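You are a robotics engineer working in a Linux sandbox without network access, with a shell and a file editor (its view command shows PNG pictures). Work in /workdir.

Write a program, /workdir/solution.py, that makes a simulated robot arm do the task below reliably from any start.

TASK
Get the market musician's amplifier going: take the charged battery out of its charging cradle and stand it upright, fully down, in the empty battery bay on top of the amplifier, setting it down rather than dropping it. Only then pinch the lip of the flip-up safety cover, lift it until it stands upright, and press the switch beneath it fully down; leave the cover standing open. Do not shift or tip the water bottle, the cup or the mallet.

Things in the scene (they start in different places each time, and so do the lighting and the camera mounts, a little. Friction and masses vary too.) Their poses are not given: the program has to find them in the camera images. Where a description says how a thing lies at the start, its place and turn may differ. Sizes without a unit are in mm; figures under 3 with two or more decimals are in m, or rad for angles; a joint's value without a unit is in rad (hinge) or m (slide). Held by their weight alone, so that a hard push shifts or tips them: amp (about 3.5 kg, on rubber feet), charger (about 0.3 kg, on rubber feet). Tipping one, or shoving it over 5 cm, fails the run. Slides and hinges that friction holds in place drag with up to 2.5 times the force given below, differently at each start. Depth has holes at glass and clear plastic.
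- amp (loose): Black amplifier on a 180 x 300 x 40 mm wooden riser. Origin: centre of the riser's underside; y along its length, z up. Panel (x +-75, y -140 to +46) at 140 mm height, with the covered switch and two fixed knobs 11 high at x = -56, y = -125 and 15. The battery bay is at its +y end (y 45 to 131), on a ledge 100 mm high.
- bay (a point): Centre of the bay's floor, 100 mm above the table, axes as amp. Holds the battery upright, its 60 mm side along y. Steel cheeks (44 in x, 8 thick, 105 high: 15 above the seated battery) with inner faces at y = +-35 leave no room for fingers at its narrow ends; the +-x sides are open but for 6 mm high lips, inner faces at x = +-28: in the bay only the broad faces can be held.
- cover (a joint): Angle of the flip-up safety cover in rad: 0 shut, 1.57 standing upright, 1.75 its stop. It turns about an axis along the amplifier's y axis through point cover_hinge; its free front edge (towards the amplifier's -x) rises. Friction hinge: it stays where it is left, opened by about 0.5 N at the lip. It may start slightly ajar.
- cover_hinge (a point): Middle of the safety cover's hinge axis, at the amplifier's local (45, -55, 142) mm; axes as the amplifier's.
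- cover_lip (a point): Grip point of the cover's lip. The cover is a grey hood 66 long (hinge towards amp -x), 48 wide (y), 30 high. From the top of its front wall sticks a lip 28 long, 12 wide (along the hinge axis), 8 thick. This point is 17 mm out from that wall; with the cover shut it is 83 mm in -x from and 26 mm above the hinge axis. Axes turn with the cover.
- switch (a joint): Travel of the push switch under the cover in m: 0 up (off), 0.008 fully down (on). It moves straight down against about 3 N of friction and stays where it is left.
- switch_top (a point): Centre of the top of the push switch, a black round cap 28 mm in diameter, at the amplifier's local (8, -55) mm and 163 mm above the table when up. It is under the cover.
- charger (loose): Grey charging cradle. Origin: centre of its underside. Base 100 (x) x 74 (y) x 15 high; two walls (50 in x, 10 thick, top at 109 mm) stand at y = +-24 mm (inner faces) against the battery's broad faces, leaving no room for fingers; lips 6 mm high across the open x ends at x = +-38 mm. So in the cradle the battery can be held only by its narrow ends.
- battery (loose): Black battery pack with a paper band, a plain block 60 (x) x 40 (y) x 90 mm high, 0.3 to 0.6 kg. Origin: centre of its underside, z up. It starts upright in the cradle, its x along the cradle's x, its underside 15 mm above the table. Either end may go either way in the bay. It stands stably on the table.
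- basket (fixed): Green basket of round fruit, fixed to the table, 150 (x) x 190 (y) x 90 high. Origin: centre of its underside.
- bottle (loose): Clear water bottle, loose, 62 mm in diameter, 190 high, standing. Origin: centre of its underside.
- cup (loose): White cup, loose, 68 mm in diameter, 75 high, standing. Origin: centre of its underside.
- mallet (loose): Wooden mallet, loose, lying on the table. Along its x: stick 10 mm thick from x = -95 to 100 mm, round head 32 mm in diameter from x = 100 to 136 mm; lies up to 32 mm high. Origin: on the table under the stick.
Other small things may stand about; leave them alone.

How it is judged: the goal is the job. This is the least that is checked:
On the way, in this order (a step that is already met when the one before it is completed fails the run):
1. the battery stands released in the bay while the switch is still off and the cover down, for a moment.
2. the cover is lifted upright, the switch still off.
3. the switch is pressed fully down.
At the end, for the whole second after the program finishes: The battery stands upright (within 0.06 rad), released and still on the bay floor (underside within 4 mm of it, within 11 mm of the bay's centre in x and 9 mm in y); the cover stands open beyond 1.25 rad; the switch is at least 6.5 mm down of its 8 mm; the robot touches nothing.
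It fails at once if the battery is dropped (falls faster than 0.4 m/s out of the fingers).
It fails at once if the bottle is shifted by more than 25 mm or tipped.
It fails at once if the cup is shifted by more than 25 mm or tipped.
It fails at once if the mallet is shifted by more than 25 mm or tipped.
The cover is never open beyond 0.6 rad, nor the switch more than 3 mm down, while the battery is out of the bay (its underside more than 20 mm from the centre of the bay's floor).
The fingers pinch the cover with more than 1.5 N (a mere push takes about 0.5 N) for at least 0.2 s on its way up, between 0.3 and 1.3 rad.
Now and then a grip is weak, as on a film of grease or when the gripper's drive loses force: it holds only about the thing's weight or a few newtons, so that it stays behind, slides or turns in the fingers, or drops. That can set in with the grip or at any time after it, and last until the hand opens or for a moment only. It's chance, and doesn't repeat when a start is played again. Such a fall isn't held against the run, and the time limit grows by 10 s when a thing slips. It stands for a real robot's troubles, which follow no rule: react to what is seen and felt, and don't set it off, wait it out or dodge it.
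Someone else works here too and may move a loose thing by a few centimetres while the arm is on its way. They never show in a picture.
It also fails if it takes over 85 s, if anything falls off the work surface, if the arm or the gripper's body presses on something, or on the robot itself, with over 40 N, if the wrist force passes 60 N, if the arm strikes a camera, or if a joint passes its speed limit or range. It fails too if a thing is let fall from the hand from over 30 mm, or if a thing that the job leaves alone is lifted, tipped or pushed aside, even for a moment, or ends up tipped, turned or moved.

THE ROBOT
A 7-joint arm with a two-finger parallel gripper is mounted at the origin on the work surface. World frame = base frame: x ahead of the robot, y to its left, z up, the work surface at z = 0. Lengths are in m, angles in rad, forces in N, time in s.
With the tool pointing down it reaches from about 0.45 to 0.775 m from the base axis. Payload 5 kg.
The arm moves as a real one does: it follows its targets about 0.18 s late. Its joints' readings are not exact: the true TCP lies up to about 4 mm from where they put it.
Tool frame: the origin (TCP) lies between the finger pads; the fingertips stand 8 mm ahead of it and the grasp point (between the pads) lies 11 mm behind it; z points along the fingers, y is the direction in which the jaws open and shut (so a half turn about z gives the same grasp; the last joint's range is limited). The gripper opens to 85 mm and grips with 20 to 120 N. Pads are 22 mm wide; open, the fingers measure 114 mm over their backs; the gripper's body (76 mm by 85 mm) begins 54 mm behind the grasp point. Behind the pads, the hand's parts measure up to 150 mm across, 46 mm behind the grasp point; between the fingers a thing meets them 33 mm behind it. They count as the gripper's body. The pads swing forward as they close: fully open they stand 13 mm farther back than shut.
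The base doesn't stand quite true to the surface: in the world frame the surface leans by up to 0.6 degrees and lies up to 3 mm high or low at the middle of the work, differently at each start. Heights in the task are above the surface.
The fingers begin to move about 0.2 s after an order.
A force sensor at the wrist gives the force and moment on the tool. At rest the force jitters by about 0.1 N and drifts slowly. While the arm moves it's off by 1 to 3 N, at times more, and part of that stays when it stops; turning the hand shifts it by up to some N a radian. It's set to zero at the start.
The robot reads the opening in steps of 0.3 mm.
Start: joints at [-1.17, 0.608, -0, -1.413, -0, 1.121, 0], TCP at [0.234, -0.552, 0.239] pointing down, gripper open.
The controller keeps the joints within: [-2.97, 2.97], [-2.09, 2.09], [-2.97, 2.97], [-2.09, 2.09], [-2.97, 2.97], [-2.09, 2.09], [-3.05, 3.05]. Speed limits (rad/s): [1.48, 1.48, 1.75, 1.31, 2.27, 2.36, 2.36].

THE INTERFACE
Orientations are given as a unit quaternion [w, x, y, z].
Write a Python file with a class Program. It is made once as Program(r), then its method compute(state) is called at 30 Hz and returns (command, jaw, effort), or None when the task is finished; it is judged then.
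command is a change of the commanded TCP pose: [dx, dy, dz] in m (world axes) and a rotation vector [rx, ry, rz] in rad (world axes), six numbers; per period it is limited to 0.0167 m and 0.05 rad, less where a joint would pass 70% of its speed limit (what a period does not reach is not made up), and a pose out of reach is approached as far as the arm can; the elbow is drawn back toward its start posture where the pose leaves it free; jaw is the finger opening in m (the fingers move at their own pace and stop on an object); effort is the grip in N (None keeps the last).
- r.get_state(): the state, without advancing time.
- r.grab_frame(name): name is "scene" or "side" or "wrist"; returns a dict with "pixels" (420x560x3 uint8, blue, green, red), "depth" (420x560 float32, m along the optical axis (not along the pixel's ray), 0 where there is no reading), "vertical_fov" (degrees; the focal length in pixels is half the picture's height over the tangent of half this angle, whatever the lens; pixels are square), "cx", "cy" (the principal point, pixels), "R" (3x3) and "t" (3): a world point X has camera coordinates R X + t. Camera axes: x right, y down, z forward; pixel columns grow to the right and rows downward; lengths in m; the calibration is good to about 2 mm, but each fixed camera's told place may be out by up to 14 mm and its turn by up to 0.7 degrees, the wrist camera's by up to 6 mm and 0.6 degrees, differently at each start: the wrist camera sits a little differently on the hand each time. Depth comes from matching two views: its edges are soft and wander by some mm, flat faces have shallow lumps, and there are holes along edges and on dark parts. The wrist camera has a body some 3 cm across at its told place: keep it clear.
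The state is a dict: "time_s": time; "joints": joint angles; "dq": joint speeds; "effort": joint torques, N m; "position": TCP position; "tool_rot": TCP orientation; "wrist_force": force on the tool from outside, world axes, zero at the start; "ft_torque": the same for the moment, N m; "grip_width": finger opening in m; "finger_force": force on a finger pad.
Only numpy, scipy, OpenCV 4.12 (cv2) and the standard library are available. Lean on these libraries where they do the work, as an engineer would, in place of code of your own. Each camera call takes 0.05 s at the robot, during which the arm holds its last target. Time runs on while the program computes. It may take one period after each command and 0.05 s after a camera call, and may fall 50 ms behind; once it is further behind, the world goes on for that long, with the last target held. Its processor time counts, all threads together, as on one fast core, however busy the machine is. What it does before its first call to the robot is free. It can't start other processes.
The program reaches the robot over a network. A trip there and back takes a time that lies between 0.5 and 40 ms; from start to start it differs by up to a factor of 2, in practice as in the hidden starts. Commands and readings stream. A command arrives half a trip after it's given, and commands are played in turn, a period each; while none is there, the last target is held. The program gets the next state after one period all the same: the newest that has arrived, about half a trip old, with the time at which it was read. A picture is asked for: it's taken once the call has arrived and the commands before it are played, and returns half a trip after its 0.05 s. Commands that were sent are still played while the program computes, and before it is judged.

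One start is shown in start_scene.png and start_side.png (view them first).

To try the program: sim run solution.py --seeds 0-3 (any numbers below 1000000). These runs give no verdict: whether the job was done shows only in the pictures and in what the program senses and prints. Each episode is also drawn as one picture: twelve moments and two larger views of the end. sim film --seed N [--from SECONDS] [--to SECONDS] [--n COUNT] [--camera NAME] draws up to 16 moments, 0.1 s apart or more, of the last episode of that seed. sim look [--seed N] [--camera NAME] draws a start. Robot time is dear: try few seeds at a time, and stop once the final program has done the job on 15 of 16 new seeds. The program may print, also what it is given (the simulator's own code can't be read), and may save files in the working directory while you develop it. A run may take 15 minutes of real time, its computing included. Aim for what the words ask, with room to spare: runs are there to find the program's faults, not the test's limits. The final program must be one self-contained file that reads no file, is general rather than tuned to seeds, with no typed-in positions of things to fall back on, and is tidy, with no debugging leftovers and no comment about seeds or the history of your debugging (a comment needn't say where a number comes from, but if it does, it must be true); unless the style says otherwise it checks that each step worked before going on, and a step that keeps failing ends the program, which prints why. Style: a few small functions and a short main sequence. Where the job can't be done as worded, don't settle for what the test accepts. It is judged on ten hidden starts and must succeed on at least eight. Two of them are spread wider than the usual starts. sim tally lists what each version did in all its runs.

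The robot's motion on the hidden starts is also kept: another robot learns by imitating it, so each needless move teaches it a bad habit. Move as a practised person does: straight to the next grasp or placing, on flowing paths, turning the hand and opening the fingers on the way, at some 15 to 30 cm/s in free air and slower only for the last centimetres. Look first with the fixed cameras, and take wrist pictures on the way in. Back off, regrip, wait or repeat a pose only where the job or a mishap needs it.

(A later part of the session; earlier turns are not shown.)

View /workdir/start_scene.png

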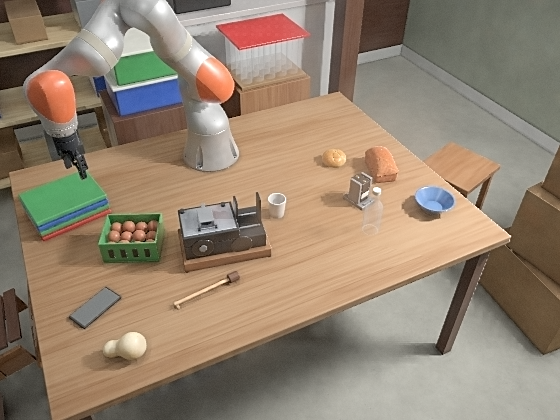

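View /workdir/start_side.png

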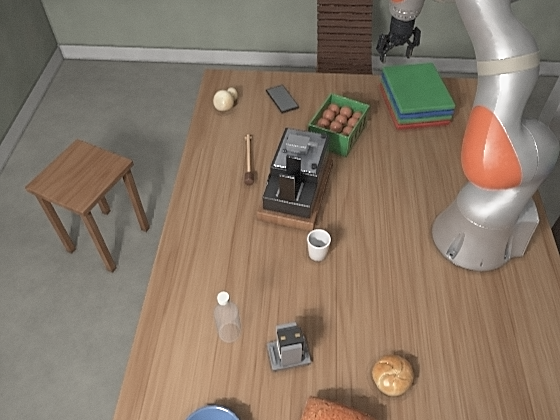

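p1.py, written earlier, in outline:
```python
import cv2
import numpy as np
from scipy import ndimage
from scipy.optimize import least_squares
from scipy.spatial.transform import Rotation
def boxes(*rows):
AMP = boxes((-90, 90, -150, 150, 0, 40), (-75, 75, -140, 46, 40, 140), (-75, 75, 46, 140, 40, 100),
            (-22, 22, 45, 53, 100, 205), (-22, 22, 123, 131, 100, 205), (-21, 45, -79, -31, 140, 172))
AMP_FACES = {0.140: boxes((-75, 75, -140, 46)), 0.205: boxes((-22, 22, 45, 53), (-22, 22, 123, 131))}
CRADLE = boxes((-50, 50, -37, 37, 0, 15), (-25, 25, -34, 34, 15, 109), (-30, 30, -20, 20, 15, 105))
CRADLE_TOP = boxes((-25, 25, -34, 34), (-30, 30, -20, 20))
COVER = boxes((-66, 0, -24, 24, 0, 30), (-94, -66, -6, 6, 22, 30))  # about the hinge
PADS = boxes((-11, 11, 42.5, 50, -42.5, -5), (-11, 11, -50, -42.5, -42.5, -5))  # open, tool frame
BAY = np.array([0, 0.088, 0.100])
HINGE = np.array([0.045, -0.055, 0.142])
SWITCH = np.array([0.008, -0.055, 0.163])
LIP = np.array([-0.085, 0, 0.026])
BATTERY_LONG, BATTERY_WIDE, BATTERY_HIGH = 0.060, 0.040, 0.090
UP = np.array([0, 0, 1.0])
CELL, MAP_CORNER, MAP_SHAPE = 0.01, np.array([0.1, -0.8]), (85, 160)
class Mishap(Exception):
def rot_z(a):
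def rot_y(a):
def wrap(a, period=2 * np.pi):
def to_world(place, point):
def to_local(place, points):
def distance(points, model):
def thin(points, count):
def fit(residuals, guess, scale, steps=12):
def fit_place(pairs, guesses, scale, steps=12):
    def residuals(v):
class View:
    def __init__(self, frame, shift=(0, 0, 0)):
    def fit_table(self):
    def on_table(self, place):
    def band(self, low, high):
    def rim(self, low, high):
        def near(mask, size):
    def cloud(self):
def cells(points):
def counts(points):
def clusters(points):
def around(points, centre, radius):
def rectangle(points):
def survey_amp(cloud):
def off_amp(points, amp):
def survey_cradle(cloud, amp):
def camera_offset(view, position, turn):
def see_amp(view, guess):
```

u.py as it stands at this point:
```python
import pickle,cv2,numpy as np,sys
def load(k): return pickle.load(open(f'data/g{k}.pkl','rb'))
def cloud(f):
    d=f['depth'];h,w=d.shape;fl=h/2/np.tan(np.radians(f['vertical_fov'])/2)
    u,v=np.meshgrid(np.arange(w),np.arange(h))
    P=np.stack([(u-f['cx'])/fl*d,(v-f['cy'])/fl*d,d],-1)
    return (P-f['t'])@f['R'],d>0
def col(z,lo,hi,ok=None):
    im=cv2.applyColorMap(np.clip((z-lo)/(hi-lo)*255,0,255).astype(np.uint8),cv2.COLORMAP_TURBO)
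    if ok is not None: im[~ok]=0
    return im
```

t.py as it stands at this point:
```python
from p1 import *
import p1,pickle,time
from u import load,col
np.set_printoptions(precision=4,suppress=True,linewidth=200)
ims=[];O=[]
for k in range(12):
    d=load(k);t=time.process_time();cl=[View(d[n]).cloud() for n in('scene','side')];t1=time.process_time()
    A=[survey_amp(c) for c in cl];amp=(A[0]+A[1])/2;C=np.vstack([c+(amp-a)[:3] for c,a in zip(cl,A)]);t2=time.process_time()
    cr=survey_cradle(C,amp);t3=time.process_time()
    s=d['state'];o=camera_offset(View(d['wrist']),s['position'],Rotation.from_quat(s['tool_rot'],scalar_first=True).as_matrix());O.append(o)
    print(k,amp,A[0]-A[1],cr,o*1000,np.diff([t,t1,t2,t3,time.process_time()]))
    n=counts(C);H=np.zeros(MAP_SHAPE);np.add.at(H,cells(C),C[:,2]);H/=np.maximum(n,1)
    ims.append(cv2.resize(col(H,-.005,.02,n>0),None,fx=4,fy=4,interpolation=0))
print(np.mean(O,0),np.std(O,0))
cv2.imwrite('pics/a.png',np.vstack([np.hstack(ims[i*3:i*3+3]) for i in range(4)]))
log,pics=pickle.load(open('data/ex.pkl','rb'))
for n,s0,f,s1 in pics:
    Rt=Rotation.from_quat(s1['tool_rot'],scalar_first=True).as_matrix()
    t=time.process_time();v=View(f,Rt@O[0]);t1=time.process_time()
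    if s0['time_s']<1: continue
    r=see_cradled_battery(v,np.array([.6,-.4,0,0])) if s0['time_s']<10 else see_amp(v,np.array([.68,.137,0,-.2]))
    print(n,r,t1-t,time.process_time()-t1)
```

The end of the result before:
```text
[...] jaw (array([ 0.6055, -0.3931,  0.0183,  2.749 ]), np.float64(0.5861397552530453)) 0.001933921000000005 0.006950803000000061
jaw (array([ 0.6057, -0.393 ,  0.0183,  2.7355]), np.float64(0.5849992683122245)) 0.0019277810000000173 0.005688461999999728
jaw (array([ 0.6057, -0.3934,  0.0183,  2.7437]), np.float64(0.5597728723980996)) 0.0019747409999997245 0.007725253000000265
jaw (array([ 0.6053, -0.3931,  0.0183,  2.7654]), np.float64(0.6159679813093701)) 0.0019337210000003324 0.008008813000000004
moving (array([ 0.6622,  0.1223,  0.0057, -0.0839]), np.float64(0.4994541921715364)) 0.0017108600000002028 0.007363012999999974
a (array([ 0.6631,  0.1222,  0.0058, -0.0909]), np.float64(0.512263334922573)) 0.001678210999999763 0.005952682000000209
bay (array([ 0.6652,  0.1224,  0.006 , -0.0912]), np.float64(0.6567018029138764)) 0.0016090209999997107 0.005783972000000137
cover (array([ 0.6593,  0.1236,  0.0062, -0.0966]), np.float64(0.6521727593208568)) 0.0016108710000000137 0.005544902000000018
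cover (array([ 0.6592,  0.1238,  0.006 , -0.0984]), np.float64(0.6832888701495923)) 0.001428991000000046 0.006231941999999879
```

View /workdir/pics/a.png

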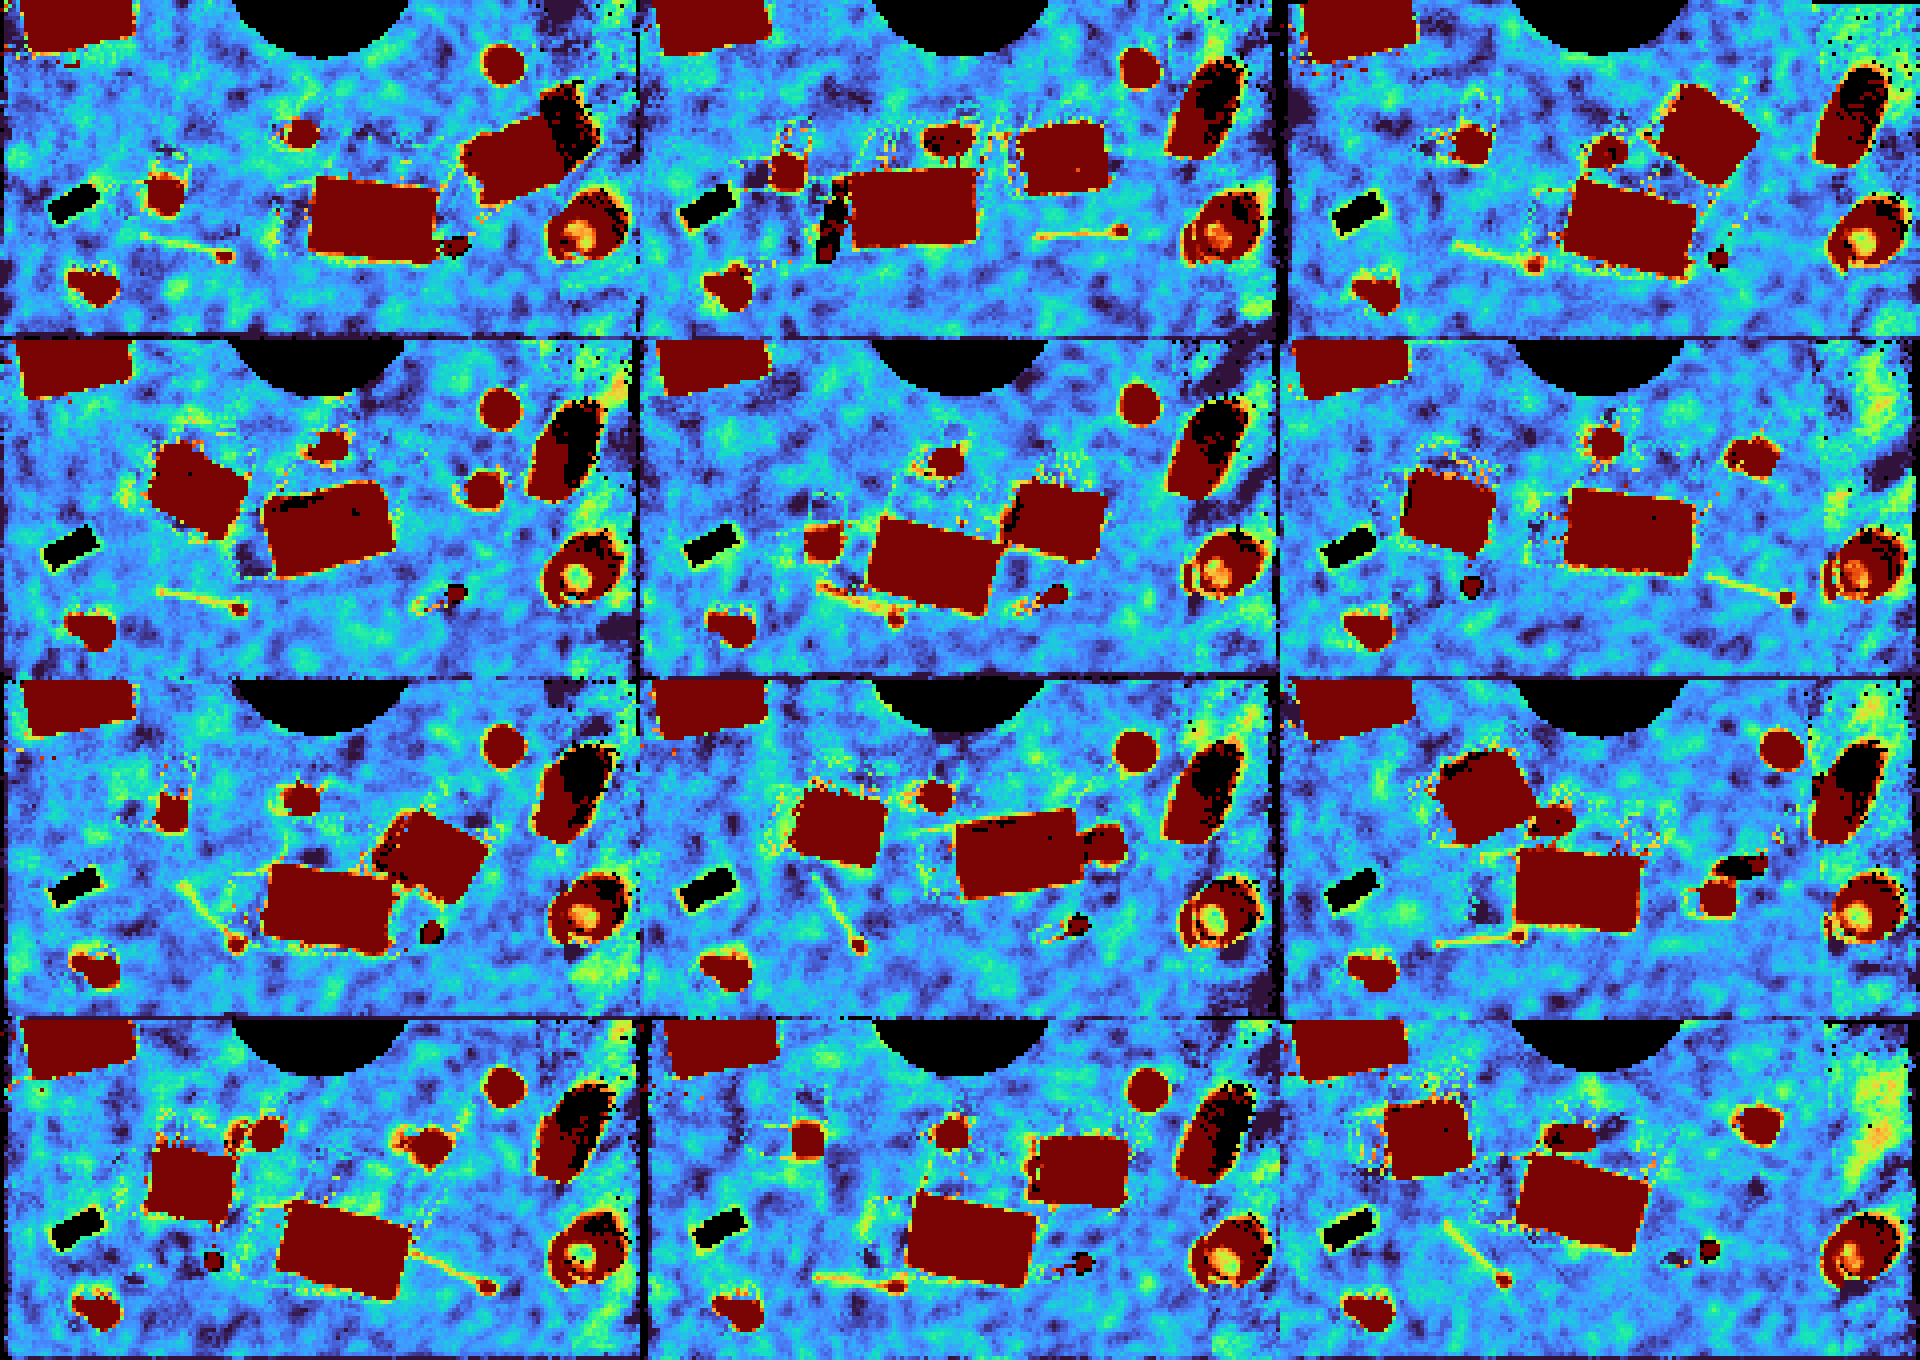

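```bash
cd /workdir; cat > t.py <<'E'
from p1 import *
import p1,pickle,time
from u import load,col
np.set_printoptions(precision=4,suppress=True,linewidth=200)
log,pics=pickle.load(open('data/ex.pkl','rb'))
o=np.array([2.95,-2.6,.6])/1000
ims=[];im2=[]
def proj(f,P,sh):
    c=(P-sh)@f['R'].T+f['t'];fl=210/np.tan(np.radians(f['vertical_fov'])/2);return c[:,:2]/c[:,2:]*fl+[f['cx'],f['cy']]
for i in(2,3,9,10,11,12):
    n,s0,f,s1=pics[i]
    Rt=Rotation.from_quat(s1['tool_rot'],scalar_first=True).as_matrix();v=View(f,Rt@o)
    im=cv2.resize(f['pixels'],None,fx=2,fy=2,interpolation=cv2.INTER_CUBIC)
    if i<5:
        a,_=see_cradled_battery(v,np.array([.6,-.4,0,0]));a[2]-=.015;faces={.107:CRADLE_TOP};w=.006
    else:
        a,_=see_amp(v,np.array([.68,.137,0,-.2]));faces=AMP_FACES;w=.003
    for h,m in faces.items():
        r=v.rim(h-w,h+w);p=to_local(a,v.points[r]);vv,uu=np.nonzero(r);im[vv*2,uu*2]=(0,0,255)
        for c,hf in zip(*m):
            q=np.array([to_world(a,[*(c+hf*s),h]) for s in((1,1),(1,-1),(-1,-1),(-1,1))]);cv2.polylines(im,[((proj(f,q,Rt@o)*2+.5)*16).astype(int)],True,(0,255,0),1,cv2.LINE_AA,4)
            for ax in(0,1):
                for s in(-1,1):
                    e=(p[:,ax]-c[ax])*s-hf[ax];k=(abs(e)<.004)&(abs(p[:,1-ax]-c[1-ax])<hf[1-ax]-.002)
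                    if k.sum()>10:print(i,h,c,'xy'[ax],s,k.sum(),round(np.median(e[k])*1000,1),round(np.std(e[k])*1000,1))
    ims.append(im)
cv2.imwrite('pics/a.png',np.vstack([np.hstack(ims[i*2:i*2+2]) for i in range(3)]))
E
OMP_NUM_THREADS=1 python3 t.py
```

View /workdir/pics/a.png

```text
2 0.107 [0. 0.] x -1 49 -2.1 2.5
2 0.107 [0. 0.] x 1 98 2.2 1.3
2 0.107 [0. 0.] y -1 63 -1.0 1.3
2 0.107 [0. 0.] y 1 77 -0.2 0.6
2 0.107 [0. 0.] x -1 57 -0.1 0.5
2 0.107 [0. 0.] x 1 56 -2.2 0.8
2 0.107 [0. 0.] y -1 20 -1.4 2.2
2 0.107 [0. 0.] y 1 20 -0.4 1.6
3 0.107 [0. 0.] x -1 80 -1.7 2.0
3 0.107 [0. 0.] x 1 140 1.9 1.0
3 0.107 [0. 0.] y -1 97 -0.5 1.7
3 0.107 [0. 0.] y 1 116 -0.1 0.5
3 0.107 [0. 0.] x -1 85 1.1 0.7
3 0.107 [0. 0.] x 1 77 -2.7 0.8
3 0.107 [0. 0.] y -1 27 -0.5 2.0
3 0.107 [0. 0.] y 1 27 -0.3 1.7
9 0.14 [ 0.    -0.047] x -1 180 -0.9 0.9
9 0.14 [ 0.    -0.047] x 1 162 -3.2 0.6
9 0.14 [ 0.    -0.047] y -1 187 -2.7 0.6
9 0.14 [ 0.    -0.047] y 1 109 -2.0 1.0
9 0.205 [0.    0.049] y -1 26 -0.5 0.9
9 0.205 [0.    0.049] y 1 47 -0.9 1.0
10 0.14 [ 0.    -0.047] x -1 160 -1.3 0.8
10 0.14 [ 0.    -0.047] x 1 141 -3.4 0.4
10 0.14 [ 0.    -0.047] y 1 136 -0.5 0.8
10 0.205 [0.    0.049] y -1 68 -1.2 0.4
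10 0.205 [0.    0.049] y 1 75 -0.3 0.7
10 0.205 [0.    0.127] y -1 24 -0.1 0.3
10 0.205 [0.    0.127] y 1 49 -0.2 1.0
11 0.14 [ 0.    -0.047] x -1 141 -2.9 0.7
11 0.14 [ 0.    -0.047] x 1 302 -0.7 0.6
11 0.14 [ 0.    -0.047] y -1 69 -3.5 0.4
11 0.14 [ 0.    -0.047] y 1 159 -0.7 0.8
11 0.205 [0.    0.049] y -1 34 -1.0 0.2
11 0.205 [0.    0.049] y 1 89 -0.4 0.5
12 0.14 [ 0.    -0.047] x -1 143 -2.7 0.8
12 0.14 [ 0.    -0.047] x 1 386 -0.5 0.5
12 0.14 [ 0.    -0.047] y -1 163 -3.3 0.5
12 0.14 [ 0.    -0.047] y 1 203 -0.6 0.8
12 0.205 [0.    0.049] x 1 13 0.1 0.3
12 0.205 [0.    0.049] y 1 109 -0.3 0.8
```

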